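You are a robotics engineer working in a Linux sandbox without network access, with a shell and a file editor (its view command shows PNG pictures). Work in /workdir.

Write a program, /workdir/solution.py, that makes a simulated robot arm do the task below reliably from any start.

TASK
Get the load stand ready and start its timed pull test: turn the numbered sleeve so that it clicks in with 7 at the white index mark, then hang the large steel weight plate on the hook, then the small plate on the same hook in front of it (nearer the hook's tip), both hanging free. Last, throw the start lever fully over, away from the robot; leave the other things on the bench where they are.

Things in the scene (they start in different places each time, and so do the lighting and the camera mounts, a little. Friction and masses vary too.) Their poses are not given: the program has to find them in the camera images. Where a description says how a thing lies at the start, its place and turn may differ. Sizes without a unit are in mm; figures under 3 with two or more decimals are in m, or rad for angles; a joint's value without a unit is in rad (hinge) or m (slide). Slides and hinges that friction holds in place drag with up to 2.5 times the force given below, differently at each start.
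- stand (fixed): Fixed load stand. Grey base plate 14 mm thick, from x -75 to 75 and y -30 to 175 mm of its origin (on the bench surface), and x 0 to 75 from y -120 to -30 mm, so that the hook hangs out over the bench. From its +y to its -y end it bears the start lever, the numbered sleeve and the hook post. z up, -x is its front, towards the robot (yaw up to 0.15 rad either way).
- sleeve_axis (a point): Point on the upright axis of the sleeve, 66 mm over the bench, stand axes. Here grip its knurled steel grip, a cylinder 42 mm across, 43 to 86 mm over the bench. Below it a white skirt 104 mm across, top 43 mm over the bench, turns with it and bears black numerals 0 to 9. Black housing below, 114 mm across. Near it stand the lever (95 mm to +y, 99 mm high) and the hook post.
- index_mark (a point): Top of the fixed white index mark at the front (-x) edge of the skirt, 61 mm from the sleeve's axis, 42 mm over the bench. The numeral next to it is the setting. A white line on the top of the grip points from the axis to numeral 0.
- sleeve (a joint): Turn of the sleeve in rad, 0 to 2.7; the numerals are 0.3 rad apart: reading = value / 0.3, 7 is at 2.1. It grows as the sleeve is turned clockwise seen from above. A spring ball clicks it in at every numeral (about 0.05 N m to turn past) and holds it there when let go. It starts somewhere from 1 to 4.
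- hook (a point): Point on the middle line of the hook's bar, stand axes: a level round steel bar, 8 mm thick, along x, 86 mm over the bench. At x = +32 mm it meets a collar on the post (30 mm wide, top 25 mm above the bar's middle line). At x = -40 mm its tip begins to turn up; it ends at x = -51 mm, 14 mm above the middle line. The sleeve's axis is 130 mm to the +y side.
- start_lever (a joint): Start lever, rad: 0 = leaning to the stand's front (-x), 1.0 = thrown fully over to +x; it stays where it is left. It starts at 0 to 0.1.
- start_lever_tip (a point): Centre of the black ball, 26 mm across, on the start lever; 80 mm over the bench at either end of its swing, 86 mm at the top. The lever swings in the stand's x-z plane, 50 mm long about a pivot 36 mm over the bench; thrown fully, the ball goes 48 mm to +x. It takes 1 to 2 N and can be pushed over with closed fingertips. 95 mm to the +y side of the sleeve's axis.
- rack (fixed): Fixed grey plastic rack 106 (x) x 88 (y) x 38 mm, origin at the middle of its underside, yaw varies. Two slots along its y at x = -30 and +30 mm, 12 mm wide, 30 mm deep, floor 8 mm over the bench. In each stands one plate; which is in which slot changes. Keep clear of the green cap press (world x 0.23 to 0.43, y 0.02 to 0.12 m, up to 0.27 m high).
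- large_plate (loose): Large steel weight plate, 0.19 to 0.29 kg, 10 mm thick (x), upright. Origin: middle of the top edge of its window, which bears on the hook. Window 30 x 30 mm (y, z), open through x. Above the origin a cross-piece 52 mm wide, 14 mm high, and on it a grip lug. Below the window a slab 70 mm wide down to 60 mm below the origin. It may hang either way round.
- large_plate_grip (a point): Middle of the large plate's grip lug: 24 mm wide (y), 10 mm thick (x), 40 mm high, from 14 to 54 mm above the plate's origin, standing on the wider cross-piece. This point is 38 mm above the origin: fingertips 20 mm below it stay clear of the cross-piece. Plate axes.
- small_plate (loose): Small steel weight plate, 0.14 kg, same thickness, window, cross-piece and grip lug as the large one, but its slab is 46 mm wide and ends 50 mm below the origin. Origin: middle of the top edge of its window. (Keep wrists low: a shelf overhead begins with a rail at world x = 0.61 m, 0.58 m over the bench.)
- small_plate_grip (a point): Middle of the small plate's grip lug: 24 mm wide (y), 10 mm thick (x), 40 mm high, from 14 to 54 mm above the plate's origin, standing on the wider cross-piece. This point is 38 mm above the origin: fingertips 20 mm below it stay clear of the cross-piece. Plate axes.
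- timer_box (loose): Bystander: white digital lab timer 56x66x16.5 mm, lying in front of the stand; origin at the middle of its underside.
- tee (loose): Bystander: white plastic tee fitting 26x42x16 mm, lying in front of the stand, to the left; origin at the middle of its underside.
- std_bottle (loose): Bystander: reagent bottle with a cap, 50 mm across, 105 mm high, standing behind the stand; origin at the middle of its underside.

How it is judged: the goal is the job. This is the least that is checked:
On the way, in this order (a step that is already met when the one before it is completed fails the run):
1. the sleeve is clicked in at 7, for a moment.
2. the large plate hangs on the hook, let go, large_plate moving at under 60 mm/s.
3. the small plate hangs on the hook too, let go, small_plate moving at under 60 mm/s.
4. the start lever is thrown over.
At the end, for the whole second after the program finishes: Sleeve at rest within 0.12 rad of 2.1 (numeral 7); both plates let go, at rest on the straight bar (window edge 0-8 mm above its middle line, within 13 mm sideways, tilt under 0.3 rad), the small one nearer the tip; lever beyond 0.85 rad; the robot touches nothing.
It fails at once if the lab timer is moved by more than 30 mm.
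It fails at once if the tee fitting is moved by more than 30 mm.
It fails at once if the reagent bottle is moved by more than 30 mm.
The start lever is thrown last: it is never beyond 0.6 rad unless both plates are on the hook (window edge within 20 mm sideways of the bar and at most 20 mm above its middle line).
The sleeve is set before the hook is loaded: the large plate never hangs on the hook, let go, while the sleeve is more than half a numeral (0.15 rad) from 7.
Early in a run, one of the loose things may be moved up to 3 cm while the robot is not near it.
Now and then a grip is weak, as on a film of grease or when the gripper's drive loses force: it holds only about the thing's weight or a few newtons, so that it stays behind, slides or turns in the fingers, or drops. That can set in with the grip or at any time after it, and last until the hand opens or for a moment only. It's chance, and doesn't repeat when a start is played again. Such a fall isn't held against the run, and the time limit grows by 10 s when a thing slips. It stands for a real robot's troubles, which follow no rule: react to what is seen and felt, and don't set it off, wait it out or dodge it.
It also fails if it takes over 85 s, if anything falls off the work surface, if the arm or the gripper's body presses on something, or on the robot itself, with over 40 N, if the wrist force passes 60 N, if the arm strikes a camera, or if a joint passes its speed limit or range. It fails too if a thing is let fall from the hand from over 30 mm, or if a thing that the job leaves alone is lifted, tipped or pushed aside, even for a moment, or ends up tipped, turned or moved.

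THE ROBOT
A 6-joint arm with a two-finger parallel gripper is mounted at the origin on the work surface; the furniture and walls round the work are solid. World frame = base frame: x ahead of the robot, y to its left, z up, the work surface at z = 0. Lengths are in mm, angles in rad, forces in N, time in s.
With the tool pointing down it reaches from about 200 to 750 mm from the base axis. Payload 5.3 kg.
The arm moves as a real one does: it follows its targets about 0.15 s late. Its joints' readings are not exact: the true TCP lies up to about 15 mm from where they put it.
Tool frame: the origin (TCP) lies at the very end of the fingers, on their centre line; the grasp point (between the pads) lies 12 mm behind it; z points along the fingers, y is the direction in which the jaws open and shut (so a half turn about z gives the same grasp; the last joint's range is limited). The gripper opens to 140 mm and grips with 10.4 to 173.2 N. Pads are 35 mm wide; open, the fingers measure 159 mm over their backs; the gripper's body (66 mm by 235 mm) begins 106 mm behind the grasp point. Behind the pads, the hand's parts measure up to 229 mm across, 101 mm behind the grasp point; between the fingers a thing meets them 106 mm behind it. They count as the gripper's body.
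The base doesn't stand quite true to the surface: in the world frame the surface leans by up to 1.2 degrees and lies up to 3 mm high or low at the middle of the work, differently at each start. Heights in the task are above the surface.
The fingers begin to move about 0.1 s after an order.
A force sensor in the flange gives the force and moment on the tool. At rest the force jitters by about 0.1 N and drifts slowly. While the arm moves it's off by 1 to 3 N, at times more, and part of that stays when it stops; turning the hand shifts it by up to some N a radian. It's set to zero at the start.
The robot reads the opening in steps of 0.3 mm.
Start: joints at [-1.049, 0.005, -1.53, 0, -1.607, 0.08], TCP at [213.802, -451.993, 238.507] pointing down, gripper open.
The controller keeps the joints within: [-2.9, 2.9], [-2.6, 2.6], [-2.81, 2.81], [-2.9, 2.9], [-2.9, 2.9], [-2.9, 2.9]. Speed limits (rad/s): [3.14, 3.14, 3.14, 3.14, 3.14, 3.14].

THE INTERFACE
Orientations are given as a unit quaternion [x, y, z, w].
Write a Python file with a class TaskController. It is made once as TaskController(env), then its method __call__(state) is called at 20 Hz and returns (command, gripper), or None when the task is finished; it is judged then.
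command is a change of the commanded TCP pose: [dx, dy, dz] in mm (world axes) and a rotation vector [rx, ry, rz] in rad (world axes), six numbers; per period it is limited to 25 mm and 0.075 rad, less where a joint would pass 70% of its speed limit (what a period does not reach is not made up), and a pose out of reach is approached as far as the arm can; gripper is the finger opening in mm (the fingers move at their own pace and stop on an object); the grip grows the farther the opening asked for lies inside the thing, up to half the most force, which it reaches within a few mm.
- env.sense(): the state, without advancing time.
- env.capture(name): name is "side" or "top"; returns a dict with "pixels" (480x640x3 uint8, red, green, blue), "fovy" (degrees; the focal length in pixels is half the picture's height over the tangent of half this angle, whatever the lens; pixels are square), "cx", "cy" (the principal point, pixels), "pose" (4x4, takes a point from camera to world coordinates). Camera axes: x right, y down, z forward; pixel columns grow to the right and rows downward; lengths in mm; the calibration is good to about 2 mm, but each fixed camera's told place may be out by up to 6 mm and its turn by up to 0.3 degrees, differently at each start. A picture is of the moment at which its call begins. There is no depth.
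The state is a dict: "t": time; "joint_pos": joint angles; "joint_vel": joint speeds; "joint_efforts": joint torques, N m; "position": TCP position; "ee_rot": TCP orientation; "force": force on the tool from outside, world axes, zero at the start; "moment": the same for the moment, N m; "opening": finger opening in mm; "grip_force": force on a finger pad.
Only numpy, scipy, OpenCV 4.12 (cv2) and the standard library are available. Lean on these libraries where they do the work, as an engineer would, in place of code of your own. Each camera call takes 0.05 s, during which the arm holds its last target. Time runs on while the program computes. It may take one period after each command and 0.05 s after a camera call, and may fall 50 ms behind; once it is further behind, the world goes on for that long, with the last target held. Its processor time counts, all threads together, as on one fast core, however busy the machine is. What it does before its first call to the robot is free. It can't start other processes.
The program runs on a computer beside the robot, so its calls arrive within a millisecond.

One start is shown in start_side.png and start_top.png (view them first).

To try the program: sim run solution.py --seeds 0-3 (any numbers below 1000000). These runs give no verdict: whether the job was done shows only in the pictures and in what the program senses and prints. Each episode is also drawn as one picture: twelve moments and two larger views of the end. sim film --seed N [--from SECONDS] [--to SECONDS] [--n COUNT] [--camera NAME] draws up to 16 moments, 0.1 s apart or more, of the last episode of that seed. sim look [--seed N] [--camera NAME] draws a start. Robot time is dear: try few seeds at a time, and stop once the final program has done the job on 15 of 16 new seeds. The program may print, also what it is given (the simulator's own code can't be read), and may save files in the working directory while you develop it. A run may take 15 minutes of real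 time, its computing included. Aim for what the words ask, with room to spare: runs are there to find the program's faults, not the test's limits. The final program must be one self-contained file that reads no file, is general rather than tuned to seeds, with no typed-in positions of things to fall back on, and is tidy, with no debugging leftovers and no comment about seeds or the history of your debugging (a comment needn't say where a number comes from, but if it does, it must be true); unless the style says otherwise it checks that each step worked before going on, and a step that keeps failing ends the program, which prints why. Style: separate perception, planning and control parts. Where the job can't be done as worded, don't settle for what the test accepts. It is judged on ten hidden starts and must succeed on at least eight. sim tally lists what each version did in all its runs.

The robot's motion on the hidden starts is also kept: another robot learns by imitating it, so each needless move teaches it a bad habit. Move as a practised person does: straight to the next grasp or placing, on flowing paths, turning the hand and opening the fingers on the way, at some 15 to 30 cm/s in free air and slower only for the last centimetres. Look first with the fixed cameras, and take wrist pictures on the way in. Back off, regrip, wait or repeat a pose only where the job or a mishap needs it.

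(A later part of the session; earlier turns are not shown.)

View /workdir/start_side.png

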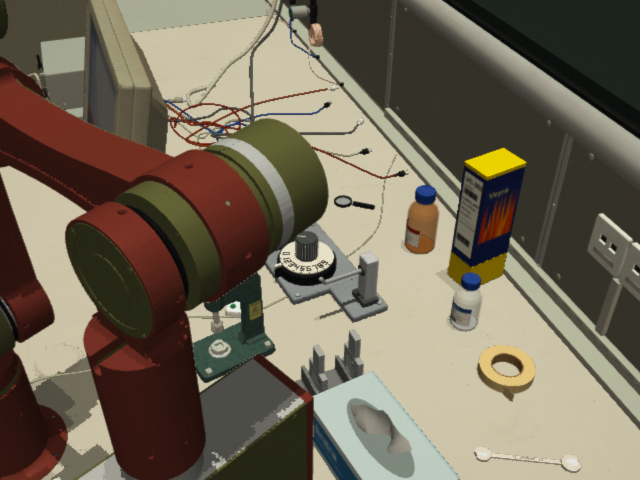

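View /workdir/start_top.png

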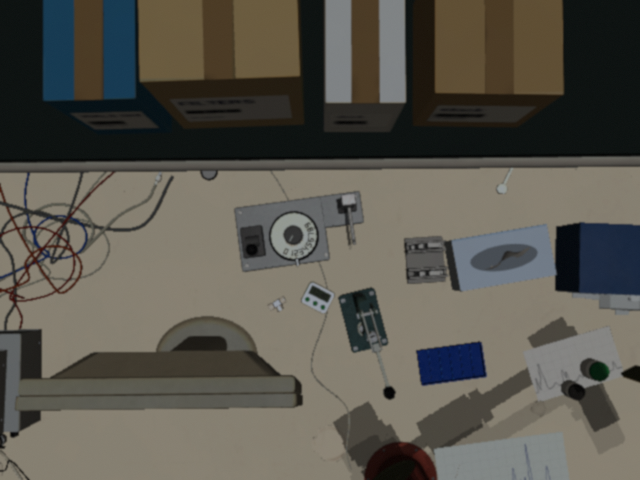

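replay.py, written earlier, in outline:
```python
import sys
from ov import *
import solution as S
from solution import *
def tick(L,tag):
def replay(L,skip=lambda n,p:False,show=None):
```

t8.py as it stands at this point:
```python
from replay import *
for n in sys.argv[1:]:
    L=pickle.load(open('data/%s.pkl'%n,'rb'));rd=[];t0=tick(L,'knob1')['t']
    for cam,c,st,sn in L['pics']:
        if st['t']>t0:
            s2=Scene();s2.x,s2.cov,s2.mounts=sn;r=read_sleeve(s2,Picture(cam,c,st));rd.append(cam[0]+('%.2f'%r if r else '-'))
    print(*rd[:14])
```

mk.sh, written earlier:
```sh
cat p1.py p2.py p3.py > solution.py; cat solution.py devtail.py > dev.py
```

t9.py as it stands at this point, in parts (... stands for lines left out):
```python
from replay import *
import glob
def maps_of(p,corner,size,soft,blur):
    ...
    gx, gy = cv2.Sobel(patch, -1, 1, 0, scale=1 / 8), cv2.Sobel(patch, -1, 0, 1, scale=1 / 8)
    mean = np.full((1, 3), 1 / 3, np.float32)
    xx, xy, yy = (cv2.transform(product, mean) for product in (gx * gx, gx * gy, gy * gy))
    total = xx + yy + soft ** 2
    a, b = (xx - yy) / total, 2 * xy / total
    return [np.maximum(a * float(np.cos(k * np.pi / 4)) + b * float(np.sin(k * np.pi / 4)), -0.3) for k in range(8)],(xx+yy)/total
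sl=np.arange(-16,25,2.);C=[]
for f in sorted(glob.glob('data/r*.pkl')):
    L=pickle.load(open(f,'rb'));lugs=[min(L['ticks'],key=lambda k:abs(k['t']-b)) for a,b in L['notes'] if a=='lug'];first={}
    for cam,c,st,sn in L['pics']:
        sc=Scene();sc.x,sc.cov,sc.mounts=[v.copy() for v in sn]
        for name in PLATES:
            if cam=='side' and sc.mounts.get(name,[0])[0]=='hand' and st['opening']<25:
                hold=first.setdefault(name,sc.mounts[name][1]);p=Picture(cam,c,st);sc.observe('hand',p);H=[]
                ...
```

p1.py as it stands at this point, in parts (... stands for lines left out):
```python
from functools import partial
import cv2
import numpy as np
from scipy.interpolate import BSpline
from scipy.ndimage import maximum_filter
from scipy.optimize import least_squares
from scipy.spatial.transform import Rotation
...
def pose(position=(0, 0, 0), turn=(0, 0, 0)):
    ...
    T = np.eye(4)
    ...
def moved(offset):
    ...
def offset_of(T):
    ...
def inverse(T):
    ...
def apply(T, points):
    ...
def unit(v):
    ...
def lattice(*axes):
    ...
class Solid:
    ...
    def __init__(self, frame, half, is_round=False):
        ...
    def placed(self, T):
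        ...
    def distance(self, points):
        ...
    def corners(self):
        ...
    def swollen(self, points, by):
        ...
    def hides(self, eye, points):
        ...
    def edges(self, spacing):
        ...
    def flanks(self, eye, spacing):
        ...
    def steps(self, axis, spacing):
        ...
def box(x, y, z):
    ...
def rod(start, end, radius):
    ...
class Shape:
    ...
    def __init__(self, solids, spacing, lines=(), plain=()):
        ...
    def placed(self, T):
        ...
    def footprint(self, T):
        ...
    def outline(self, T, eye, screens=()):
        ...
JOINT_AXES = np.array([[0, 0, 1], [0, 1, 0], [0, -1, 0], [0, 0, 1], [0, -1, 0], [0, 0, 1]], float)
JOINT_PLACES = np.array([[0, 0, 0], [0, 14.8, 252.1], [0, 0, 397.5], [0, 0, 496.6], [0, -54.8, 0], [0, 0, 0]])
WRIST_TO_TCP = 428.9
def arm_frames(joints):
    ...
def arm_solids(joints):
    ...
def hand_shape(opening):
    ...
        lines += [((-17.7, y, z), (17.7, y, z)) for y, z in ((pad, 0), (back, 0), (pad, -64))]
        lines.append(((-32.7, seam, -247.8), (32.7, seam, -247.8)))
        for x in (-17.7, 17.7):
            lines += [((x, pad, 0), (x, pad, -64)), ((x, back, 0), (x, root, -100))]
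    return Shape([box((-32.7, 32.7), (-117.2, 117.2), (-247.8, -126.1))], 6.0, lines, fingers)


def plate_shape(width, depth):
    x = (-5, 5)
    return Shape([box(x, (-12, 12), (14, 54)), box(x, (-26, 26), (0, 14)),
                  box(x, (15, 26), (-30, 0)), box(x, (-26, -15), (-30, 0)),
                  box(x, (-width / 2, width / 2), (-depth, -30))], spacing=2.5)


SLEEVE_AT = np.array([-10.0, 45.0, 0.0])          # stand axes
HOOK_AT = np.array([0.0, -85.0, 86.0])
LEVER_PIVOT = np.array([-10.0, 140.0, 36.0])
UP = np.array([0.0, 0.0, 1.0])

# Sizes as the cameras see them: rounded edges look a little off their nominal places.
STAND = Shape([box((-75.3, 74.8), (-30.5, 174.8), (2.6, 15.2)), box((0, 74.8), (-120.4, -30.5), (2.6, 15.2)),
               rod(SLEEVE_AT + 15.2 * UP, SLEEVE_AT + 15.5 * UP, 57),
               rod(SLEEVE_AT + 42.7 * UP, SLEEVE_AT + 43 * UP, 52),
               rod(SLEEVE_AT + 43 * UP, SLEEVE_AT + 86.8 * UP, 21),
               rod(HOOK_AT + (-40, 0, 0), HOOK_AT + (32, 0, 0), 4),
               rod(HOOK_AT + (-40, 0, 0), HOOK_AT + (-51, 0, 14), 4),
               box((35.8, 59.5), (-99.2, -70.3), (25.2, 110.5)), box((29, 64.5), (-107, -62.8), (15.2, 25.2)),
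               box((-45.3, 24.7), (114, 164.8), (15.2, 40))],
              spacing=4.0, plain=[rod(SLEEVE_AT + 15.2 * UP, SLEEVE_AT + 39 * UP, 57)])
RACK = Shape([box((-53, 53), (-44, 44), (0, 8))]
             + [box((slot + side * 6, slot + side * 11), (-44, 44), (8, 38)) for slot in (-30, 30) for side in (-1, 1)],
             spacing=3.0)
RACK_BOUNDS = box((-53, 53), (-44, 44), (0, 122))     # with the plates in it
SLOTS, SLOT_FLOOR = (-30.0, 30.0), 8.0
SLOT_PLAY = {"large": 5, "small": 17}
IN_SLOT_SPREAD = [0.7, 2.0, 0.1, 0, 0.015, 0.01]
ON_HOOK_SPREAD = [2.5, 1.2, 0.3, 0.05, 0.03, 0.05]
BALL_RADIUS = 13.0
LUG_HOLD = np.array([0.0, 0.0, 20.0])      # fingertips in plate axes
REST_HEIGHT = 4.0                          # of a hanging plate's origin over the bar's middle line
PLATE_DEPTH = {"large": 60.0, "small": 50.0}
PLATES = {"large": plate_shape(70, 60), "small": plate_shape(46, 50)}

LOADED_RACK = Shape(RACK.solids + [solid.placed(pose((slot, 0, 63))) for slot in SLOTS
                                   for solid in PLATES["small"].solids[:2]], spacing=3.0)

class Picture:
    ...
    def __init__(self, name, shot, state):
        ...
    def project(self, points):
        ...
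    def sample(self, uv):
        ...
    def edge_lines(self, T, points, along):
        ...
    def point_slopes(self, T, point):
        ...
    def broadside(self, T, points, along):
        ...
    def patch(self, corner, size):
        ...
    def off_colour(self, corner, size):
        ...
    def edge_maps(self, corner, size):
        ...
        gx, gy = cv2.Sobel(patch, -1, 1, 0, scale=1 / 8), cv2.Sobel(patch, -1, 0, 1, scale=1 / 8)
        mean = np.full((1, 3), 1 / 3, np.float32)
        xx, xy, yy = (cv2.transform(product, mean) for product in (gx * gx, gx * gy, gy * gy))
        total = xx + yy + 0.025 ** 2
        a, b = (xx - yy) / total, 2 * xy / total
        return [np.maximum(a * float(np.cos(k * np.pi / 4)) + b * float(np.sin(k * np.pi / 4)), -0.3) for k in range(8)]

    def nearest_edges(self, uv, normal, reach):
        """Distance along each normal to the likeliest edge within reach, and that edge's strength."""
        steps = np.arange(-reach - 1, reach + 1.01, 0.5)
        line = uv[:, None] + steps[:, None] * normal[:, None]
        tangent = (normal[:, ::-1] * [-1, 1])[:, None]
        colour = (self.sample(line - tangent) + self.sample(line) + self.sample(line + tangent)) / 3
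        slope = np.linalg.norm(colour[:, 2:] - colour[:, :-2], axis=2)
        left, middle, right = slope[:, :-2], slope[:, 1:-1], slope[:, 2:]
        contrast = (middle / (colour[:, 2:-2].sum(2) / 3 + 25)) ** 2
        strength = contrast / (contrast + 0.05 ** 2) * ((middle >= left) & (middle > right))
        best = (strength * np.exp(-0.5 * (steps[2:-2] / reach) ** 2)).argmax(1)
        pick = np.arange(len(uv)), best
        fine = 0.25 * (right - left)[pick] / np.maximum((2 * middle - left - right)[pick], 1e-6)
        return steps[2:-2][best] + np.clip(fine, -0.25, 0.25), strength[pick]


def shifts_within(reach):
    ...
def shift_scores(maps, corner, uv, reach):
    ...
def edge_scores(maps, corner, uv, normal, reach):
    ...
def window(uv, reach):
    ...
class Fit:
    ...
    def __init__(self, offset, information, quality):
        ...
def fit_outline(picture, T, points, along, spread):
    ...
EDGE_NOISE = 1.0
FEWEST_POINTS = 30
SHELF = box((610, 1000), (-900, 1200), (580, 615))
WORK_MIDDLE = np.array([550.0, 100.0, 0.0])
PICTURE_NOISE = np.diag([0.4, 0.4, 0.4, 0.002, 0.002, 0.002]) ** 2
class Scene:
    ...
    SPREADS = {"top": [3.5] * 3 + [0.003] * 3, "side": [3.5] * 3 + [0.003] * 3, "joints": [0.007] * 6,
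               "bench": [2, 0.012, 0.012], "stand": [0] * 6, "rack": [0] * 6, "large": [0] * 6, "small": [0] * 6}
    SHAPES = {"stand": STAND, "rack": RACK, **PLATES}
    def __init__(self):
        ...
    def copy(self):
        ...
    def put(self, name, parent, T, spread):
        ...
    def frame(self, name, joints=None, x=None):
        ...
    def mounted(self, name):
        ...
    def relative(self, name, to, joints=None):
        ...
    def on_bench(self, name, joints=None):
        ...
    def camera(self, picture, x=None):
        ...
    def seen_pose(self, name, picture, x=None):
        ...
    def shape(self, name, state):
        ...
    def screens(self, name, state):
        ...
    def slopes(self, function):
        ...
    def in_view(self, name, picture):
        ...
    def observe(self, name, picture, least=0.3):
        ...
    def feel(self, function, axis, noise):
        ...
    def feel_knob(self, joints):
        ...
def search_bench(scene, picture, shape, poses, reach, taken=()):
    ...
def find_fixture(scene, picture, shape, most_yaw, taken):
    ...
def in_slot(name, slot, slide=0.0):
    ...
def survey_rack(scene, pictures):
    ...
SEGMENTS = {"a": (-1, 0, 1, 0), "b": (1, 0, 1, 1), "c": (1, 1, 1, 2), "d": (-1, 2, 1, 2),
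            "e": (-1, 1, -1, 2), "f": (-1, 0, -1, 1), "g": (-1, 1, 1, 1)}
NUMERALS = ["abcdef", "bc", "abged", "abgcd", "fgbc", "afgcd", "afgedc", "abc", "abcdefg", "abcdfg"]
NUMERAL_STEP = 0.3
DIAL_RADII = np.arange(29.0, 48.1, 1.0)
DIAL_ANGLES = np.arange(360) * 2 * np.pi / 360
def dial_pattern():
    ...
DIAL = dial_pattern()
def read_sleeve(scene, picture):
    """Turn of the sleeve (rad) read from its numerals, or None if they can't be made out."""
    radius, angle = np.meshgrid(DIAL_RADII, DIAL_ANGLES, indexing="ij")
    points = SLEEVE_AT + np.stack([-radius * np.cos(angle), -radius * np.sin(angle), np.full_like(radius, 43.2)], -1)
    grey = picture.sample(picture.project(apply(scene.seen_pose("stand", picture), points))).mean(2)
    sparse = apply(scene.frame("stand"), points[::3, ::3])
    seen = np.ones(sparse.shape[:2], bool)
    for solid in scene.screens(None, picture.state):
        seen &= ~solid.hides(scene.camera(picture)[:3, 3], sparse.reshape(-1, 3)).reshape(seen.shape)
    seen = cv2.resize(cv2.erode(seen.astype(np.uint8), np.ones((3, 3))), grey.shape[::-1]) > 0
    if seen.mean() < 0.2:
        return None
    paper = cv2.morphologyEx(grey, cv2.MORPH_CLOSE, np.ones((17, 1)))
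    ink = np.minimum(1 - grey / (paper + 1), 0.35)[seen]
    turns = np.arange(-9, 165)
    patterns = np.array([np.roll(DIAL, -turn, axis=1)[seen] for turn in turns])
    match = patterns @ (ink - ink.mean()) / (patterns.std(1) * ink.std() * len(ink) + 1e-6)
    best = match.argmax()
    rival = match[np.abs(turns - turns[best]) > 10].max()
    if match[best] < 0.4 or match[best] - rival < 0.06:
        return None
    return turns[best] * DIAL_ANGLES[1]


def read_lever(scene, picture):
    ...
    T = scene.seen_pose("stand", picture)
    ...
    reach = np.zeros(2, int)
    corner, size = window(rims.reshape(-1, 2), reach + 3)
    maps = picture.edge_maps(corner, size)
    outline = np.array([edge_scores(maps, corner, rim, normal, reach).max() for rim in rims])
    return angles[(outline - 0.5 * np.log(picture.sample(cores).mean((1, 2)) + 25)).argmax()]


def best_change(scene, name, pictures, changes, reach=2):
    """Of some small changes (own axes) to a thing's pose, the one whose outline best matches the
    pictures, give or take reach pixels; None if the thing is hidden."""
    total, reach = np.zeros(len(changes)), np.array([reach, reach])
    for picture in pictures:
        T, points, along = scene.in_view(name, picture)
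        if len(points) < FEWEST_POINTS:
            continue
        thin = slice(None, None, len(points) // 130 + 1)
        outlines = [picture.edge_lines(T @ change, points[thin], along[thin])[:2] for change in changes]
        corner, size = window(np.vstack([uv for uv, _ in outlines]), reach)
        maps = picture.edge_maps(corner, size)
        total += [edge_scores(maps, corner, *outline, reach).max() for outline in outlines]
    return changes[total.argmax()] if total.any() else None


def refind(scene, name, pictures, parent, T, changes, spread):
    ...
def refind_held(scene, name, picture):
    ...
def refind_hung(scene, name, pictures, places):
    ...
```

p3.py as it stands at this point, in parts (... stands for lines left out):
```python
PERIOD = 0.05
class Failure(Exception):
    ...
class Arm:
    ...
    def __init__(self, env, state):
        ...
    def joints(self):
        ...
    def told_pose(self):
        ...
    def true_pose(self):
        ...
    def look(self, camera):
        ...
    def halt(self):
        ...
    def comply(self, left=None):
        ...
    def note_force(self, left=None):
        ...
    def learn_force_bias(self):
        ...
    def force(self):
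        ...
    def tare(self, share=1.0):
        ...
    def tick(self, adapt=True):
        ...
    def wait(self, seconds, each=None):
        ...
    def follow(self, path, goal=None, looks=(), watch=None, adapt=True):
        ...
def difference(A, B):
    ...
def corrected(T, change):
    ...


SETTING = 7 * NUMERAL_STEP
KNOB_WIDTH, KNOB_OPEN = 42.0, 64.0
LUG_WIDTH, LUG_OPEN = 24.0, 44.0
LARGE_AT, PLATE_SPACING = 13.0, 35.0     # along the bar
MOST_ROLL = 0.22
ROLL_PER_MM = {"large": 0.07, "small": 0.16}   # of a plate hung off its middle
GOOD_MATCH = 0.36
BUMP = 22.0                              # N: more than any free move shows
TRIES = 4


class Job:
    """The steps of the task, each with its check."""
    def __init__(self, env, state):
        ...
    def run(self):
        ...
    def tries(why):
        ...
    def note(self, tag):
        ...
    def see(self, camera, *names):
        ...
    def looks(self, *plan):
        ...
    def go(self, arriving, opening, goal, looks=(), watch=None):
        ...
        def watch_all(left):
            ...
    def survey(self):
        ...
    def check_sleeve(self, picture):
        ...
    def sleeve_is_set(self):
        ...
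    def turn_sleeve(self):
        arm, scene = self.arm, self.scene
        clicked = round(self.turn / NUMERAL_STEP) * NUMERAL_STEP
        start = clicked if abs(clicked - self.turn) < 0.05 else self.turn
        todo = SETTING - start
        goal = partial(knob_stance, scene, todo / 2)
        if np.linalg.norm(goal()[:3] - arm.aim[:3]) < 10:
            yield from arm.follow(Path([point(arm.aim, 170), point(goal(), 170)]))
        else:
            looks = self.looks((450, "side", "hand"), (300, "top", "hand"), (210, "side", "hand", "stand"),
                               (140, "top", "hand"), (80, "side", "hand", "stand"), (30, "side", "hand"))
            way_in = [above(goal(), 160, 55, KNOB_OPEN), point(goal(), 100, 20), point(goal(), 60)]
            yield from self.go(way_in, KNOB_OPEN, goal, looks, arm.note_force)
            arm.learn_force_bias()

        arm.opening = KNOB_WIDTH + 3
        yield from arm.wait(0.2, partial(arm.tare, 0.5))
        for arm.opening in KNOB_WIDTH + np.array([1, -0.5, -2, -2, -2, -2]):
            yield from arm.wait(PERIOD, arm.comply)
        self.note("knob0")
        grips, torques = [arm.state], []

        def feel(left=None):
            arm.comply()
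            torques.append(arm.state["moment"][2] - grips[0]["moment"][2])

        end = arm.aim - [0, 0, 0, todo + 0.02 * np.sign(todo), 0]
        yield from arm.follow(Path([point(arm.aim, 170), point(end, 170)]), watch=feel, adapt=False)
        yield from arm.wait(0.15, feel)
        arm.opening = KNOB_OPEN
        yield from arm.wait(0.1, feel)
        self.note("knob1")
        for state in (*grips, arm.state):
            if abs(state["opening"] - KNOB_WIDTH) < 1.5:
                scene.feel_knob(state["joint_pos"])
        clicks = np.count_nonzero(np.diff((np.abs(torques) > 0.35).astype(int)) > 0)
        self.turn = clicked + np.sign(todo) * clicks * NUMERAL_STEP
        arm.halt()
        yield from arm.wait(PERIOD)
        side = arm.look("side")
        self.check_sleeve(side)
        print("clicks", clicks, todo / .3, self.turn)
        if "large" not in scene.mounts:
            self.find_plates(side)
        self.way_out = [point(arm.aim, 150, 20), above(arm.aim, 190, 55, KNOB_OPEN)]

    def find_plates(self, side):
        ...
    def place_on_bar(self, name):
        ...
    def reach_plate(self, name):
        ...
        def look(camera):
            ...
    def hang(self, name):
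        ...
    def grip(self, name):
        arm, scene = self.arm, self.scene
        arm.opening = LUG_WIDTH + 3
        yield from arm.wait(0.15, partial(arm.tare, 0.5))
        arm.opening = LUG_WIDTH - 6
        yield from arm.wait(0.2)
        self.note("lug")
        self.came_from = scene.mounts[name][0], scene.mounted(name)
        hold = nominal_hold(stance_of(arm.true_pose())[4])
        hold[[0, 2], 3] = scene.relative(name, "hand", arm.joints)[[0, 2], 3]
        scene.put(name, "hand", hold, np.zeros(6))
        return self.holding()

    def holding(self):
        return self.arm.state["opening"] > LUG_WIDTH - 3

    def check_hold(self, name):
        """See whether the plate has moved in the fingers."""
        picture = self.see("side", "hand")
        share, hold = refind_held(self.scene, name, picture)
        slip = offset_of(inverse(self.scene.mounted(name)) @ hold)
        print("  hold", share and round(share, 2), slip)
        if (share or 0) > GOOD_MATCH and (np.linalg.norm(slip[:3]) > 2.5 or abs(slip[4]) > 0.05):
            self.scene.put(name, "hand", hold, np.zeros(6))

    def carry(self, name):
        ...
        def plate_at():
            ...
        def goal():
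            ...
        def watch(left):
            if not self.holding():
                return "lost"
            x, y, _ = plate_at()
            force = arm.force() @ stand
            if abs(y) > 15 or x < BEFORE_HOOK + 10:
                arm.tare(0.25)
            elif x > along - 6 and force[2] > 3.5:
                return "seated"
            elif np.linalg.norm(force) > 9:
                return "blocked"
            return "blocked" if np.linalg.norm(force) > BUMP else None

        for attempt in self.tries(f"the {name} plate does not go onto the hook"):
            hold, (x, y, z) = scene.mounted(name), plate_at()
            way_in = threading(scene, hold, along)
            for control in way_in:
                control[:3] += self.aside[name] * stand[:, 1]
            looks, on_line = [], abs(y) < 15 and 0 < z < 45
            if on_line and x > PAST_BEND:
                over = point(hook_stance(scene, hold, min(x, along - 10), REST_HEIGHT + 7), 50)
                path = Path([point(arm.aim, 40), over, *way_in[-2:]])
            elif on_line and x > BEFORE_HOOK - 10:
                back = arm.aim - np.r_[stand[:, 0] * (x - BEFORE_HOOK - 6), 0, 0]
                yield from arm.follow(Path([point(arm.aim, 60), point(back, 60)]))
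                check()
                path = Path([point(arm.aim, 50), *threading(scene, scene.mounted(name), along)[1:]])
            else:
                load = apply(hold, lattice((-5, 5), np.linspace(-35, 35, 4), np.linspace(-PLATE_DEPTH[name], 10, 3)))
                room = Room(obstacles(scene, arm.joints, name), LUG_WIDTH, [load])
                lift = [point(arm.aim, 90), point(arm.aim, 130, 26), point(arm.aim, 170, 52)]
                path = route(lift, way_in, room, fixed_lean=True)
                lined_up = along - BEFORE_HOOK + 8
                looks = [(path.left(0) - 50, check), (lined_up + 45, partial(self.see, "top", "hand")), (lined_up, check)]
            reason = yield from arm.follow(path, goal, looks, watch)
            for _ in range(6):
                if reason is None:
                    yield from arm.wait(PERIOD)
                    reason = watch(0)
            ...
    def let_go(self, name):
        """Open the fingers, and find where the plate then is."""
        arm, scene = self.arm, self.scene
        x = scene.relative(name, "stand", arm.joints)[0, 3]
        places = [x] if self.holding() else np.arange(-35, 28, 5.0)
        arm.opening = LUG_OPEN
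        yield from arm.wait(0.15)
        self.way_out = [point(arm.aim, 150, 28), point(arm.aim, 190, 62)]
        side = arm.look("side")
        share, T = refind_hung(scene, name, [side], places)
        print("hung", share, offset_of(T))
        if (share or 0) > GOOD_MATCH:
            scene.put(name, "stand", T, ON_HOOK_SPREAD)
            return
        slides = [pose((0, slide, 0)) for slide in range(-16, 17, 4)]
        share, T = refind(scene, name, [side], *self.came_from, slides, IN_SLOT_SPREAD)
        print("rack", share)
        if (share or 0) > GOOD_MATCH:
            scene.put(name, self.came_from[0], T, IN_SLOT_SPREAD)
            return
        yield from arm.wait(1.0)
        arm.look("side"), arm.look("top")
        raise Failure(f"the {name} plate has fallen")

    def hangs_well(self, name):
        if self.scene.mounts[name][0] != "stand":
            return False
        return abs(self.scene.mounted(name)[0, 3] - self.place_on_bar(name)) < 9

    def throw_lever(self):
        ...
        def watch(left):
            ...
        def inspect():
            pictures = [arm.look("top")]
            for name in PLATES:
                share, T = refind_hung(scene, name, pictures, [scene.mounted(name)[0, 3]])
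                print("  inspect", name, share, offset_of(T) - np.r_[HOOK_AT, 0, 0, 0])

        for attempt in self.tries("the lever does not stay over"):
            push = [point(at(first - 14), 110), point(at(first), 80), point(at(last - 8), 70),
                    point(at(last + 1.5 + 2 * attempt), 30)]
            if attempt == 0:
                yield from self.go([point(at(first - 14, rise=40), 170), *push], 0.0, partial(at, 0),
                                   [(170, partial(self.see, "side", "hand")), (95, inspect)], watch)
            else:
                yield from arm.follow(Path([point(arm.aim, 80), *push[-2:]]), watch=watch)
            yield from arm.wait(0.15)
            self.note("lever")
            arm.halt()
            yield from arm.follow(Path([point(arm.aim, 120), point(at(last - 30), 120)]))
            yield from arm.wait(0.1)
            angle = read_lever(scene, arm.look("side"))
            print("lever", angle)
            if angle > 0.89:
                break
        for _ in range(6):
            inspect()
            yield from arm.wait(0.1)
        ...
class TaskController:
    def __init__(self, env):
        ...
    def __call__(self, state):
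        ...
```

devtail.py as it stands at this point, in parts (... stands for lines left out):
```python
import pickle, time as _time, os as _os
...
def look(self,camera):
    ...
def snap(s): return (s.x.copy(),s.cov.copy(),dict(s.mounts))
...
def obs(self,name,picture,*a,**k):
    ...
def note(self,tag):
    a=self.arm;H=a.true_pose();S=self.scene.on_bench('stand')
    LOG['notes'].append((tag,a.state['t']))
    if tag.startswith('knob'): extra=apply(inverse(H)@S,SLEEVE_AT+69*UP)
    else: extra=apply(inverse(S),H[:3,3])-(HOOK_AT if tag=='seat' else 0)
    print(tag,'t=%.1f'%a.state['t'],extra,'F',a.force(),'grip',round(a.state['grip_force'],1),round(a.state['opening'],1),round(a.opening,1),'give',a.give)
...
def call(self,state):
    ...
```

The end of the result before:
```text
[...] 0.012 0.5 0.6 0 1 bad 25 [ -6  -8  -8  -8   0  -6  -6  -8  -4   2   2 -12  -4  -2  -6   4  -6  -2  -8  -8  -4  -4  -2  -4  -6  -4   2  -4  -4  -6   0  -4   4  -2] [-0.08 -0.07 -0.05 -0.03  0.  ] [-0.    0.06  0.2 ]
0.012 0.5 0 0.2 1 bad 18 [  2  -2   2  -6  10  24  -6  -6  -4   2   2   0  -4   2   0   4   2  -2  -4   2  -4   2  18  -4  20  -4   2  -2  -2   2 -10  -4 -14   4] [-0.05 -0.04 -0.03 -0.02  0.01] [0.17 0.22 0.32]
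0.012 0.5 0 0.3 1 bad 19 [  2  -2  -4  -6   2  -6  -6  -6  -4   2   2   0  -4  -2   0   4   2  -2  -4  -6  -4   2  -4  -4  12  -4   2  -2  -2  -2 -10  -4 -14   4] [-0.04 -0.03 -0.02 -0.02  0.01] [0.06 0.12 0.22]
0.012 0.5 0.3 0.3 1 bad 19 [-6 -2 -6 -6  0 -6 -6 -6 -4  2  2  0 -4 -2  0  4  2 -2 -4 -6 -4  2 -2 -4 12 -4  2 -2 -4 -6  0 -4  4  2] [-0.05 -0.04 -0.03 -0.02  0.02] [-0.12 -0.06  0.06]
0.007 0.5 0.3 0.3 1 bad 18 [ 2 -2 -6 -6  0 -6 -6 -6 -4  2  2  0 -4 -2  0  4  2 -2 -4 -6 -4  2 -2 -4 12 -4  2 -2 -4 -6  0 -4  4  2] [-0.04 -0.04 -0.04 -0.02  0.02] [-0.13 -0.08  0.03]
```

```bash
cd /workdir; cat > t10.py <<'E'
from replay import *
import glob
sl=np.arange(-16,25,2.);dx=np.arange(-2,2.1,.5);C=[]
def shape(w,d,e):
    x = (-5+e/2, 5-e/2)
    return Shape([box(x, (-12, 12), (14-e, 54-e)), box(x, (-26+e, 26-e), (0, 14-e)),box(x, (15, 26-e), (-30, 0)), box(x, (-26+e, -15), (-30, 0)),box(x, (-w / 2+e, w / 2-e), (-d+e, -30))], spacing=2.)
for f in sorted(glob.glob('data/r*.pkl')):
    L=pickle.load(open(f,'rb'));first={}
    if f<'data/r269': 
        base=replay(L)
        for tag in('knob0','knob1'): base.feel_knob(tick(L,tag)['joint_pos'])
    for cam,c,st,sn in L['pics']:
        sc=Scene();sc.x,sc.cov,sc.mounts=[v.copy() for v in sn]
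        for name in PLATES:
            if cam=='side' and sc.mounts.get(name,[0])[0]=='hand' and st['opening']<25:
                hold=first.setdefault(name,sc.mounts[name][1]);p=Picture(cam,c,st)
                if f<'data/r269': sc.x[:27]=base.x[:27];sc.cov[:27]=0;sc.cov[:,:27]=0;sc.cov[:27,:27]=base.cov[:27,:27]
                sc.observe('hand',p);C.append((f[5:-4],name,p,sc,hold))
for e in (0,.8):
  Scene.SHAPES=dict(Scene.SHAPES,large=shape(70,60,e),small=shape(46,50,e));D=[]
  for f,name,p,sc,hold in C:
    H=[]
    for s in sl:
        sc.put(name,'hand',hold@pose(-s*UP),np.zeros(6));T,P,A=sc.in_view(name,p);uv,n,J=p.edge_lines(T,P,A)
        uv=p.project(apply(T,P+dx[:,None,None]*[1,0,0]))
        col=[p.sample(uv+k*n) for k in (-1.5,-.75,0,.75,1.5)];H.append((col,abs(J[:,2])))
    D.append(H)
  for nm,fn in dict(sqrt=lambda c,o:np.sqrt(c),log=lambda c,o:np.log(1+c/.03),sat=lambda c,o:c**2/(c**2+.04**2),pk=lambda c,o:(c-o)/(c+o+.03),pk2=lambda c,o:(c-o)/(c+o+.015)).items():
   for wt in (0,1):
    E=[];M=[]
    for H in D:
        s=[]
        for col,w in H:
            m=col[2].mean(-1)+25;c=np.linalg.norm(col[3]-col[1],axis=-1)/m;o=(np.linalg.norm(col[4]-col[3],axis=-1)+np.linalg.norm(col[1]-col[0],axis=-1))/m
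            w=w+.1 if wt else w*0+1;s.append((fn(c,o)@w/w.sum()).max())
        s=np.array(s);E.append(sl[s.argmax()]);M.append(s[abs(sl)<=2].max()-s[abs(sl)>=6].max())
    print(e,nm,wt,'bad',sum(abs(np.array(E))>2),np.array(E).astype(int),np.sort(M)[[0,1,2,3,len(M)//2]])
E
python3 t10.py
```

```text
0 sqrt 0 bad 10 [ -2  -2  -4  -4 -12  -4  -4  -4   0   0   0  -6  -4  -2   0  -2  -2   0  -2  -2  -2  -2  -2  -2  -2  -2  -2  -2   0  -2 -10  -2 -12  -2] [-0.03 -0.02 -0.01 -0.01  0.02]
0 sqrt 1 bad 8 [ -2  -2  -4  -2 -12  -4  -4  -2   0   0   0   0  -4  -2   0  -2   0   0  -2  -2   4  -2  -2  -2  -2 -14   0  -2   0  -2   2   0 -12   0] [-0.04 -0.02 -0.01 -0.01  0.03]
0 log 0 bad 7 [ -2  -2  -2  -2 -12  -4  -4  -4   0   0   0  -6  -4  -2   0  -2   0   0  -2  -2  -2  -2  -2  -2  -2  -2  -2  -2  -2  -2  -2  -2 -12   0] [-0.1  -0.04 -0.03 -0.03  0.1 ]
0 log 1 bad 7 [ -2  -2  -2  -2 -12  -4  -4  -4   0   0   0   0  -4  -2   0  -2   0   0  -2  -2   4  -2  -2  -2  -2  -2   0  -2   0   0   2   0 -12   0] [-0.14 -0.07 -0.02 -0.    0.13]
0 sat 0 bad 6 [ -2  -2   0  -2 -12  -4  -4  -4   0   0   0   2  -4   0   0   0   0   0  -2  -2  -2  -2  -2  -2  -2  -2  -2  -2  -2   0  -2   0 -12   0] [-0.03 -0.01  0.    0.01  0.04]
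0 sat 1 bad 5 [ -2  -2   0   2 -12  -4  -4  -2   0   0   0   2  -4   0   0   0   0   0  -2  -2  -2   0  -2  -2  -2  -2   0  -2  -2   0  -2   0 -12   0] [-0.03 -0.02  0.02  0.02  0.06]
0 pk 0 bad 6 [-2 -2 -2 -2 -4 -4 -4 -4  0  0  2  0 -4  0 -2 -2  0  0 -2 -2 -2 -2  4 -2 -2  0 -2 -2  0  0  0  0  2  0] [-0.01 -0.    0.    0.    0.07]
0 pk 1 bad 5 [ -2  -2   0  -2 -12  -4  -4  -4   0   0   0   0  -4  -2  -2  -2   0   0  -2  -2  -2  -2  -2  -2  -2   0  -2  -2  -2   0   2   0   2   0] [-0.02 -0.02  0.    0.01  0.1 ]
0 pk2 0 bad 6 [-2 -2 -2 -2 -4 -4 -4 -4  0  0  0  0 -4  0 -2 -2  0  0 -2 -2 -2 -2  4 -2 -2 -2 -2 -2  0  0  0  0  2  0] [-0.01 -0.01  0.    0.    0.08]
0 pk2 1 bad 5 [ -2  -2   0  -2 -12  -4  -4  -4   0   0   0   0  -4  -2  -2  -2   0   0  -2  -2  -2  -2  -2  -2  -2   0  -2  -2  -2   0   2   0   2   0] [-0.02 -0.02  0.    0.02  0.11]
0.8 sqrt 0 bad 2 [ -2  -2  -2  -2 -12  -2   0  -2   0   0   0   0  -2   0   0   0   0   0  -2  -2  -2  -2   0  -2   0   0   0  -2   0   0   0   0 -12   0] [-0.02 -0.01  0.    0.    0.03]
0.8 sqrt 1 bad 3 [  0  -2  -2  -2 -12  -2   0  -2   0   0   0   0  -2   0   0   0   0   2  -2  -2  -2  -2   0  -2   0 -14   0   0   0   0   2   0 -12   0] [-0.02 -0.02 -0.    0.01  0.05]
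0.8 log 0 bad 2 [ -2  -2  -2  -2 -12  -2   0  -2   0   0   0   0  -2   0   0   0   0   2   0   0  -2  -2   0  -2   0  -2   0  -2   0   0   0   0 -12   0] [-0.08 -0.08  0.    0.02  0.14]
0.8 log 1 bad 2 [  0  -2  -2  -2 -12  -2   0  -2   0   0   0   0  -2   0   0   0   0   2   0  -2  -2  -2   0  -2   0   0   0   0   0   0   2   0 -12   0] [-0.09 -0.07  0.03  0.05  0.2 ]
0.8 sat 0 bad 4 [ -2  -2  -2   2 -10  -2  -4  -2   0   0   2   2  -4   0   0   0   0   2  -2   0  -2   0   0  -2   0   0   0   0   0   0   0   0 -12   0] [-0.04 -0.03  0.01  0.02  0.04]
0.8 sat 1 bad 2 [ -2  -2  -2   2 -12  -2   0  -2   0   0   2   2  -2   0   0   0   0   2  -2   0  -2   0   0  -2   0   0   0  -2   0   0   0   0 -12   0] [-0.03 -0.01  0.02  0.03  0.07]
0.8 pk 0 bad 2 [  0   0   0   0 -12  -2  -4  -2   0   0   2   2  -2   0   0  -2   0   2   0   0  -2   0   0  -2  -2   0   0   0   0   0   2   0   2   0] [-0.06 -0.    0.    0.01  0.13]
0.8 pk 1 bad 3 [  0   0   0   2 -12  -2 -12  -2   0   0   0   0  -2   0   0   0   0   2   0  -2  -2  -2   0  -2 -12   0   0   0   0   0   2   0   2   0] [-0.07 -0.02 -0.01  0.03  0.12]
0.8 pk2 0 bad 3 [  0   0   0   0 -12  -2  -4  -2   0   0   2   2  -2   0   0  -2   0   2   0   0  -2   0   0  -2 -12   0   0   0   0   0   2   0   2   0] [-0.06 -0.   -0.    0.01  0.13]
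0.8 pk2 1 bad 3 [  0   0   0   2 -12  -2 -12  -2   0   0   0   0  -2   0   0   0   0   2   0  -2  -2  -2   0  -2 -12   0   0   0   0   0   2   0   2   0] [-0.07 -0.02 -0.02  0.03  0.13]
```

```bash
cd /workdir; python3 - <<'E'
s=open('p1.py').read()
a=s.index('def plate_shape');b=s.index('SLEEVE_AT = ')
s=s[:a]+'''def plate_shape(width, depth):
    x, trim = (-4.6, 4.6), 0.8      # its rounded edges look a little inside their nominal places
    frame, slab = 26 - trim, width / 2 - trim
    return Shape([box(x, (-12, 12), (14 - trim, 54 - trim)), box(x, (-frame, frame), (0, 14 - trim)),
                  box(x, (15, frame), (-30, 0)), box(x, (-frame, -15), (-30, 0)),
                  box(x, (-slab, slab), (trim - depth, -30))], spacing=2.2)


'''+s[b:]
s=s[:s.index('def best_change')]
s=s.replace("np.full_like(radius, 43.2)","np.full_like(radius, 44.0)")
s=s.replace('''    def nearest_edges(self''','''    def on_edges(self, poses, points, along):
        """For each pose (camera axes), how squarely an outline lies on edges of the picture (-1 to 1)."""
        turns, places = poses[:, :3, :3].transpose(0, 2, 1), poses[:, None, :3, 3]
        uv = self.project(points @ turns + places)
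        normal = unit(self.project((points + along) @ turns + places) - uv)[..., ::-1] * [-1, 1]
        a, b, c, d = (self.sample(uv + step * normal) for step in (-1.5, -0.75, 0.75, 1.5))
        inner, outer = np.linalg.norm(c - b, axis=2), np.linalg.norm(b - a, axis=2) + np.linalg.norm(d - c, axis=2)
        return ((inner - outer) / (inner + outer + 0.03 * ((b + c).sum(2) / 6 + 25))).mean(1)

    def nearest_edges(self''')
s+='''def changes_of(*ranges, about=(0, 0, 0)):
    """Small poses for all combinations of shifts along, and turns about, the three axes."""
    offsets = np.stack(np.meshgrid(*ranges, indexing="ij"), -1).reshape(-1, 6).astype(float)
    T = np.tile(np.eye(4), (len(offsets), 1, 1))
    T[:, :3, :3] = Rotation.from_rotvec(offsets[:, 3:]).as_matrix()
    T[:, :3, 3] = offsets[:, :3] + about - T[:, :3, :3] @ np.asarray(about, float)
    return T


def match_plate(scene, name, pictures, parent, T, changes):
    """Scores of a plate at T (in its parent's axes) changed in various ways; None if it is hidden."""
    trial = scene.copy()
    trial.put(name, parent, T, np.zeros(6))
    total, weight = 0.0, 0.0
    for picture in pictures:
        seen_pose, points, along = trial.in_view(name, picture)
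        if len(points) >= FEWEST_POINTS:
            thin = slice(None, None, len(points) // 160 + 1)
            total = total + len(points) * picture.on_edges(seen_pose @ changes, points[thin], along[thin])
            weight += len(points)
    return total / weight if weight else None


def find_held(scene, name, picture, gripped, swings=(0,)):
    """Pose of a held plate in hand axes if it has plainly moved from where it is thought to be."""
    play = np.arange(-2, 2.1, 0.5) if len(swings) == 1 else np.arange(-6, 6.1, 1.0)
    changes = changes_of(play, [0], -np.arange(0, 33, 2), [0], swings, [0], about=(0, 0, -20))
    scores = match_plate(scene, name, [picture], "hand", gripped, changes)
    if scores is None:
        return None
    gaps = gripped @ changes - scene.mounted(name)
    same = (np.linalg.norm(gaps[:, :3, 3], axis=1) < 3) & (np.abs(gaps[:, 0, 2]) < 0.02)
    print("  held", offset_of(changes[scores.argmax()]), round(scores.max(), 2), round(scores[same].max(), 2))
    if scores.max() > max(scores[same].max() + 0.04, 0.05):
        return gripped @ changes[scores.argmax()]
    return None


def find_hung(scene, name, pictures, along, reach):
    """Score and pose (stand axes) of a plate on the hook within reach of a place on the bar."""
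    T = pose(HOOK_AT + (along, 0, REST_HEIGHT))
    changes = changes_of(np.arange(-reach, reach + 0.1, 1.0), [0], [0], np.arange(-0.48, 0.49, 0.04), [0], [0])
    changes[:, 1, 3] = -(REST_HEIGHT + 1 / ROLL_PER_MM[name]) * changes[:, 2, 1] * 0.6
    scores = match_plate(scene, name, pictures, "stand", T, changes)
    return (None, T) if scores is None else (scores.max(), T @ changes[scores.argmax()])


def find_in_slot(scene, name, pictures, slot):
    """Score and pose (rack axes) of a plate standing in a slot."""
    T, play = in_slot(name, slot), SLOT_PLAY[name]
    changes = changes_of([-1, 0, 1], np.arange(-play, play + 0.1), [0], [0], np.arange(-0.06, 0.061, 0.02), [0],
                         about=(0, 0, 15 - PLATE_DEPTH[name]))
    scores = match_plate(scene, name, pictures, "rack", T, changes)
    return (None, T) if scores is None else (scores.max(), T @ changes[scores.argmax()])
'''
s=s.replace("BALL_RADIUS = 13.0\n",'BALL_RADIUS = 13.0\nROLL_PER_MM = {"large": 0.07, "small": 0.16}   # of a plate hung off its middle\n')
open('p1.py','w').write(s)
s=open('p3.py').read()
s=s.replace('''ROLL_PER_MM = {"large": 0.07, "small": 0.16}   # of a plate hung off its middle
''','')
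a=s.index('    def check_hold');b=s.index('    def carry')
s=s[:a]+'''    def check_hold(self, name, swings=(0,)):
        """See whether the plate has moved in the fingers."""
        hold = find_held(self.scene, name, self.see("side", "hand"), self.gripped, swings)
        if hold is not None:
            self.scene.put(name, "hand", hold, np.zeros(6))

'''+s[b:]
s=s.replace('''        scene.put(name, "hand", hold, np.zeros(6))
        return self.holding()''','''        self.gripped = hold
        scene.put(name, "hand", hold, np.zeros(6))
        return self.holding()''')
a=s.index('        x = scene.relative(name, "stand", arm.joints)[0, 3]');b=s.index('    def hangs_well')
s=s[:a]+'''        x, held = scene.relative(name, "stand", arm.joints)[0, 3], self.holding()
        arm.opening = LUG_OPEN
        yield from arm.wait(0.15)
        self.way_out = [point(arm.aim, 150, 28), point(arm.aim, 190, 62)]
        if held:
            scene.put(name, "stand", pose(HOOK_AT + (x, 0, REST_HEIGHT)), ON_HOOK_SPREAD)
            return
        for _ in range(3):
            side = arm.look("side")
            yield from arm.wait(0.3)
        score, T = find_in_slot(scene, name, [side], SLOTS[int(self.came_from[1][0, 3] > 0)])
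        print("slot", score)
        if (score or 0) > 0.08:
            scene.put(name, "rack", T, IN_SLOT_SPREAD)
            return
        yield from arm.follow(Path([point(arm.aim, 200), point(arm.aim, 200, 40), np.r_[500, 330, 180, 0, 0, 200]]))
        yield from arm.wait(0.5)
        arm.look("side"), arm.look("top")
        raise Failure(f"the {name} plate has fallen")

'''+s[b:]
s=s.replace('''                share, T = refind_hung(scene, name, pictures, [scene.mounted(name)[0, 3]])''','''                share, T = find_hung(scene, name, pictures, scene.mounted(name)[0, 3], 4)''')
s=s.replace('''        for _ in range(6):
            inspect()
            yield from arm.wait(0.1)
''','''        inspect()
''')
s=s.replace("looks = [(path.left(0) - 50, check), (lined_up + 45,","looks = [(max(path.left(0) - 100, lined_up + 60), check), (lined_up + 35,")
s=s.replace("todo + 0.02 * np.sign(todo)","todo + 0.01 * np.sign(todo)")
open('p3.py','w').write(s)
s=open('devtail.py').read()
s=s.replace("    LOG['notes'].append((tag,a.state['t']))\n","    LOG['notes'].append((tag,a.state['t']))\n    if tag in('knob0','lug'): return\n")
open('devtail.py','w').write(s)
E
sh mk.sh; python3 t8.py r26910_894 r26905_896 r26918_898 r26936_900;  sim run dev.py --seeds 12-19 | grep -v drawn
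```

```text
s2.09 t- s2.11 t2.09 s- s- t2.09 s- s2.09 s2.09 t2.09 s2.09 s2.09 t2.09
s2.11 t- s2.11 t2.09 s2.11 s2.11 t2.09 s2.11 s2.11 s2.11 t-
s2.11 t- s2.11 t2.09 s2.11 s2.11 t2.09 s- s2.11 s2.11 t2.09 s2.11 s2.13 t2.09
s2.11 t- s- t2.11 s- s- t2.09 s- s2.09 s2.09 t2.09 s2.11 s- t2.09
seed 12: ran (28.23 s, 0.33 s of it while the program computed)
  peaks (forces smoothed over 0.04 s; joint_speed as a share of its limit): {'wrist_N': 16.36, 'joint_speed': 0.35}
  printed:
    knob1 t=7.7 [  0.08  -0.36 -11.14] F [-6.09 -5.84 14.04] grip 49.5 41.0 64.0 give [-0.67 -0.62  1.05]
    clicks 3 3.0000000000000004 2.0943951023931953
    margin 0.082754135 False
      held [1. 0. 0. 0. 0. 0.] 0.23 0.23
      held [0.5 0.  0.  0.  0.  0. ] 0.21 0.21
    seat t=16.0 [12.81 -0.24 25.31] F [-7.46  0.28  9.83] grip 86.6 23.4 18.0 give [0. 0. 0.]
    large seated lean 0.20123195982628417 [13.01 -0.24  4.45]
      held [0. 0. 0. 0. 0. 0.] 0.18 0.18
      held [0.5 0.  0.  0.  0.  0. ] 0.12 0.12
    seat t=23.0 [-22.16  -0.25  25.02] F [-8.2  -0.73 12.1 ] grip 86.5 23.4 18.0 give [0. 0. 0.]
    small seated lean 0.20071501498404865 [-21.77  -0.25   4.45]
      inspect large 0.084032476 [13.01 -0.44  4.    0.04  0.    0.  ]
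      inspect small 0.12686954 [-18.77  -0.25   4.     0.04   0.     0.  ]
    lever t=26.2 [-16.67 139.91  65.5 ] F [-2.06 -0.32 -1.26] grip 1.4 0.6 0.0 give [0. 0. 0.]
    lever 0.9500000000000001
      inspect large 0.080949984 [13.01 -0.44  4.    0.04  0.    0.  ]
      inspect small 0.13000451 [-18.77  -0.25   4.     0.04   0.     0.  ]
    LOG r27115_68 stand [531.94 309.05  -0.1 ] rack [498.07 -58.69  -0.23]
seed 13: stopped at 12.85 s: the force at the wrist passed 60 N (12.85 s, 0.32 s of it while the program computed)
  peaks (forces smoothed over 0.04 s; joint_speed as a share of its limit): {'wrist_N': 60.35, 'joint_speed': 0.45}
  printed:
    knob1 t=7.3 [  0.45  -0.55 -10.41] F [-6.07 -1.04  2.12] grip 52.0 41.3 64.0 give [-0.35 -0.05  0.17]
    clicks 3 3.0000000000000004 2.0943951023931953
    margin 0.40656376 False
      held [0.5 0.  0.  0.  0.  0. ] 0.12 0.12
      held [ -0.5   0.  -28.    0.    0.    0. ] -0.05 -0.13
    seat t=12.8 [-79.32  -4.3   66.35] F [-8.54  2.01 41.84] grip 86.6 23.4 18.0 give [0. 0. 0.]
    large blocked lean 0.26110682979353306 [-79.3   -4.27  45.48]
seed 14: ran (24.56 s, 0.31 s of it while the program computed)
  peaks (forces smoothed over 0.04 s; joint_speed as a share of its limit): {'wrist_N': 9.98, 'joint_speed': 0.51}
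  printed:
    knob1 t=7.9 [  0.12  -0.87 -11.16] F [-4.14 -2.98  0.74] grip 49.6 41.0 64.0 give [0. 0. 0.]
    clicks 4 4.000000000000001 2.0943951023931953
    margin 0.4366777 False
      held [0. 0. 0. 0. 0. 0.] 0.18 0.18
      held [0.5 0.  0.  0.  0.  0. ] 0.22 0.22
    seat t=14.5 [13.4  -0.07 25.19] F [-6.33 -0.46  7.87] grip 86.6 23.4 18.0 give [0. 0. 0.]
    large seated lean 0.32115329028873113 [13.46 -0.07  4.35]
      held [0.5 0.  0.  0.  0.  0. ] 0.15 0.15
      held [0. 0. 0. 0. 0. 0.] 0.19 0.19
    seat t=19.3 [-21.46   0.17  25.75] F [-6.49  0.62  8.6 ] grip 86.6 23.4 18.0 give [0. 0. 0.]
    small seated lean 0.24151077871097487 [-21.32   0.16   4.6 ]
      inspect large 0.17262621 [14.46  0.    4.   -0.    0.    0.  ]
      inspect small 0.1755727 [-20.32   0.     4.    -0.     0.     0.  ]
    lever t=22.6 [-15.97 140.12  65.58] F [-3.9   0.13 -1.74] grip 1.6 0.6 0.0 give [0. 0. 0.]
    lever 0.9500000000000001
      inspect large 0.17222811 [14.46  0.    4.   -0.    0.    0.  ]
      inspect small 0.17560638 [-20.32   0.     4.    -0.     0.     0.  ]
    LOG r27113_69 stand [654.77 185.57   0.11] rack [593.68  11.54   0.29]
seed 15: ran (26.51 s, 0.31 s of it while the program computed)
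  peaks (forces smoothed over 0.04 s; joint_speed as a share of its limit): {'wrist_N': 28.74, 'joint_speed': 0.35}
  printed:
    knob1 t=8.4 [ -3.04  -1.74 -11.07] F [ 0.29 -5.08 11.06] grip 49.8 41.0 64.0 give [ 0.24 -7.27  5.01]
    clicks 6 6.0 2.111848394913139
    margin 0.20982265 False
      held [ 2.  0. -4.  0.  0.  0.] 0.14 0.14
      held [0.5 0.  0.  0.  0.  0. ] 0.16 0.16
    seat t=15.5 [12.98 -0.37 25.51] F [-5.94 -0.15 12.19] grip 86.6 23.4 18.0 give [0. 0. 0.]
    large seated lean 0.021256082513661508 [12.92 -0.37  4.61]
      held [ 2.  0. -2.  0.  0.  0.] 0.17 0.17
      held [0.5 0.  0.  0.  0.  0. ] 0.15 0.15
    seat t=21.3 [-21.6   -0.57  25.08] F [-5.23 -1.12 10.97] grip 86.6 23.4 18.0 give [0. 0. 0.]
    small seated lean 0.04102537529852921 [-21.59  -0.58   4.32]
      inspect large 0.078499146 [12.92  0.    4.   -0.    0.    0.  ]
      inspect small 0.06077502 [-22.59  -0.25   4.     0.04   0.     0.  ]
    lever t=24.5 [-16.65 139.8   65.57] F [-3.95  0.31 -1.96] grip 1.9 0.6 0.0 give [0. 0. 0.]
    lever 0.9500000000000001
      inspect large 0.082644515 [12.92  0.    4.   -0.    0.    0.  ]
      inspect small 0.06283702 [-22.59  -0.25   4.     0.04   0.     0.  ]
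    LOG r27150_71 stand [546.8  242.46  -0.09] rack [540.36  22.62  -0.07]
seed 16: ran (27.67 s, 0.33 s of it while the program computed)
  peaks (forces smoothed over 0.04 s; joint_speed as a share of its limit): {'wrist_N': 10.65, 'joint_speed': 0.35}
  printed:
    knob1 t=7.9 [  1.07   0.86 -11.02] F [-1.03  5.23  0.59] grip 50.8 41.0 64.0 give [-0.15  0.27  0.03]
    clicks 4 4.000000000000001 2.111848394913139
    margin 0.27208376 False
      held [0. 0. 0. 0. 0. 0.] 0.28 0.28
      held [0. 0. 0. 0. 0. 0.] 0.18 0.18
    seat t=15.9 [12.91 -0.19 25.6 ] F [-3.96  0.61  7.47] grip 86.6 23.4 18.0 give [0. 0. 0.]
    large seated lean 0.20156489184384188 [12.9  -0.19  4.64]
      held [0.5 0.  0.  0.  0.  0. ] 0.27 0.27
      held [0. 0. 0. 0. 0. 0.] 0.17 0.17
    seat t=22.4 [-21.3   -0.22  24.78] F [-5.69 -1.29  8.55] grip 86.5 23.4 18.0 give [0. 0. 0.]
    small seated lean 0.2011443347041928 [-21.12  -0.22   4.09]
      inspect large 0.0356104 [14.9  0.   4.  -0.   0.   0. ]
      inspect small 0.1523573 [-19.12  -0.49   4.     0.08   0.     0.  ]
    lever t=25.7 [-16.61 140.06  65.78] F [-2.42  0.3  -1.46] grip 1.3 0.6 0.0 give [0. 0. 0.]
    lever 0.9500000000000001
      inspect large 0.034668986 [14.9  0.   4.  -0.   0.   0. ]
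      inspect small 0.14747658 [-19.12   0.25   4.    -0.04   0.     0.  ]
    LOG r27147_100 stand [533.23 286.86  -0.14] rack [512.   -12.73   0.07]
seed 17: ran (24.3 s, 0.3 s of it while the program computed)
  peaks (forces smoothed over 0.04 s; joint_speed as a share of its limit): {'wrist_N': 18.07, 'joint_speed': 0.35}
  printed:
    knob1 t=7.5 [ -0.24  -0.22 -10.53] F [-7.34 -3.87 15.17] grip 52.1 41.3 64.0 give [-1.2  -0.44  1.99]
    clicks 4 4.000000000000001 2.111848394913139
    margin 0.28974843 False
      held [0.5 0.  0.  0.  0.  0. ] 0.29 0.29
      held [0.5 0.  0.  0.  0.  0. ] 0.26 0.26
    seat t=14.0 [12.38 -0.36 25.61] F [-7.53  0.21  8.97] grip 86.4 23.4 18.0 give [0. 0. 0.]
    large seated lean 0.14107109587502686 [12.6  -0.37  4.82]
      held [0. 0. 0. 0. 0. 0.] 0.25 0.25
      held [0. 0. 0. 0. 0. 0.] 0.25 0.25
    seat t=19.1 [-22.91  -1.28  25.99] F [-7.59 -0.49 10.24] grip 86.6 23.4 18.0 give [0. 0. 0.]
    small seated lean 0.06120000043403428 [-22.67  -1.33   5.14]
      inspect large 0.09266062 [12.6  0.   4.  -0.   0.   0. ]
      inspect small 0.053104587 [-22.67  -1.22   4.     0.2    0.     0.  ]
    lever t=22.3 [-16.4  139.69  65.95] F [-3.72  1.3  -1.58] grip 1.2 0.6 0.0 give [0. 0. 0.]
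    lever 1.0
      inspect large 0.094366565 [12.6  0.   4.  -0.   0.   0. ]
      inspect small 0.050332345 [-22.67  -1.22   4.     0.2    0.     0.  ]
    LOG r27148_108 stand [589.21 176.05  -0.04] rack [530.85 -50.36  -0.09]
seed 18: ran (28.67 s, 0.32 s of it while the program computed)
  peaks (forces smoothed over 0.04 s; joint_speed as a share of its limit): {'wrist_N': 29.33, 'joint_speed': 0.35}
  printed:
    knob1 t=8.0 [ -0.7   -1.16 -11.16] F [ -2.44 -14.74  23.19] grip 51.9 41.3 64.0 give [-0.46 -3.33  3.7 ]
    clicks 4 4.000000000000001 2.111848394913139
    margin 0.3231578 False
      held [0.5 0.  0.  0.  0.  0. ] 0.21 0.21
      held [-1.5  0.   0.   0.   0.   0. ] -0.02 -0.02
    seat t=15.8 [ 6.36 -0.65 29.45] F [-8.29  1.39 12.44] grip 86.6 23.4 18.0 give [0. 0. 0.]
    large seated lean 0.0009267379452567273 [ 7.13 -0.67  8.68]
      held [ 0.  0. -4.  0.  0.  0.] 0.12 0.12
      held [-0.5  0.  -6.   0.   0.   0. ] -0.01 -0.03
    seat t=21.7 [-42.32   0.05  34.95] F [ 0.35 -0.28 12.58] grip 86.6 23.4 18.0 give [0. 0. 0.]
    small blocked lean -0.17895682408029043 [-41.54   0.05  14.2 ]
      held [-1.  0.  0.  0.  0.  0.] 0.08 0.08
      held [ -1.5   0.  -32.    0.    0.    0. ] -0.0 -0.03
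    seat t=23.5 [-44.27  -0.81  34.79] F [-5.65 -0.57 18.42] grip 86.6 23.4 18.0 give [0. 0. 0.]
    small blocked lean -0.17895682408029043 [-43.66  -0.83  14.03]
      held [-0.5  0.   0.   0.   0.   0. ] 0.1 0.1
      held [ -2.   0. -30.   0.   0.   0.] -0.01 -0.03
    seat t=25.3 [-43.44  -1.79  34.74] F [-4.18 -0.41 18.36] grip 86.6 23.4 18.0 give [0. 0. 0.]
    small blocked lean -0.17895682408029043 [-42.78  -1.86  13.98]
      held [-0.5  0.   0.   0.   0.   0. ] 0.08 0.08
      held [-1.5  0.  -4.   0.   0.   0. ] -0.05 -0.05
    seat t=27.1 [-43.59  -1.64  34.79] F [-4.12 -1.5  16.94] grip 86.6 23.4 18.0 give [0. 0. 0.]
    small blocked lean -0.17895682408029043 [-42.94  -1.7   14.03]
      held [-0.5  0.   0.   0.   0.   0. ] 0.09 0.09
    Stopped: the small plate does not go onto the hook
    LOG r27167_116 stand [504.67 320.54  -0.13] rack [485.58 -23.61   0.1 ]
seed 19: ran (24.48 s, 0.28 s of it while the program computed)
  peaks (forces smoothed over 0.04 s; joint_speed as a share of its limit): {'wrist_N': 31.77, 'joint_speed': 0.35}
  printed:
    knob1 t=7.4 [ -3.17  -3.4  -10.07] F [ -3.46 -11.82  19.76] grip 49.7 41.0 64.0 give [ 0.11 -6.69  4.66]
    clicks 3 3.0000000000000004 2.111848394913139
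    margin 0.43531036 False
      held [ 2.  0. -2.  0.  0.  0.] 0.16 0.16
      held [0. 0. 0. 0. 0. 0.] 0.18 0.18
    seat t=14.2 [13.43 -0.33 25.07] F [-4.76  0.56  8.66] grip 86.6 23.4 18.0 give [0. 0. 0.]
    large seated lean 0.10132368165500058 [13.59 -0.33  4.05]
      held [ 1.5  0.  -2.   0.   0.   0. ] 0.17 0.17
      held [ 1.  0. -2.  0.  0.  0.] 0.21 0.21
    seat t=19.3 [-20.88  -0.56  24.99] F [-7.63  0.84 11.61] grip 86.6 23.4 18.0 give [0. 0. 0.]
    small seated lean 0.021162601869699996 [-20.54  -0.58   4.16]
      inspect large 0.11058746 [14.59  0.    4.   -0.    0.    0.  ]
      inspect small 0.1294684 [-19.54   0.     4.    -0.     0.     0.  ]
    lever t=22.5 [-16.21 139.52  65.8 ] F [-3.85  0.35 -1.01] grip 1.7 0.6 0.0 give [0. 0. 0.]
    lever 0.9500000000000001
      inspect large 0.1127365 [14.59  0.    4.   -0.    0.    0.  ]
      inspect small 0.12362207 [-19.54   0.     4.    -0.     0.     0.  ]
    LOG r27186_127 stand [581.19 225.57  -0.1 ] rack [549.98  11.63   0.01]
8 run
```

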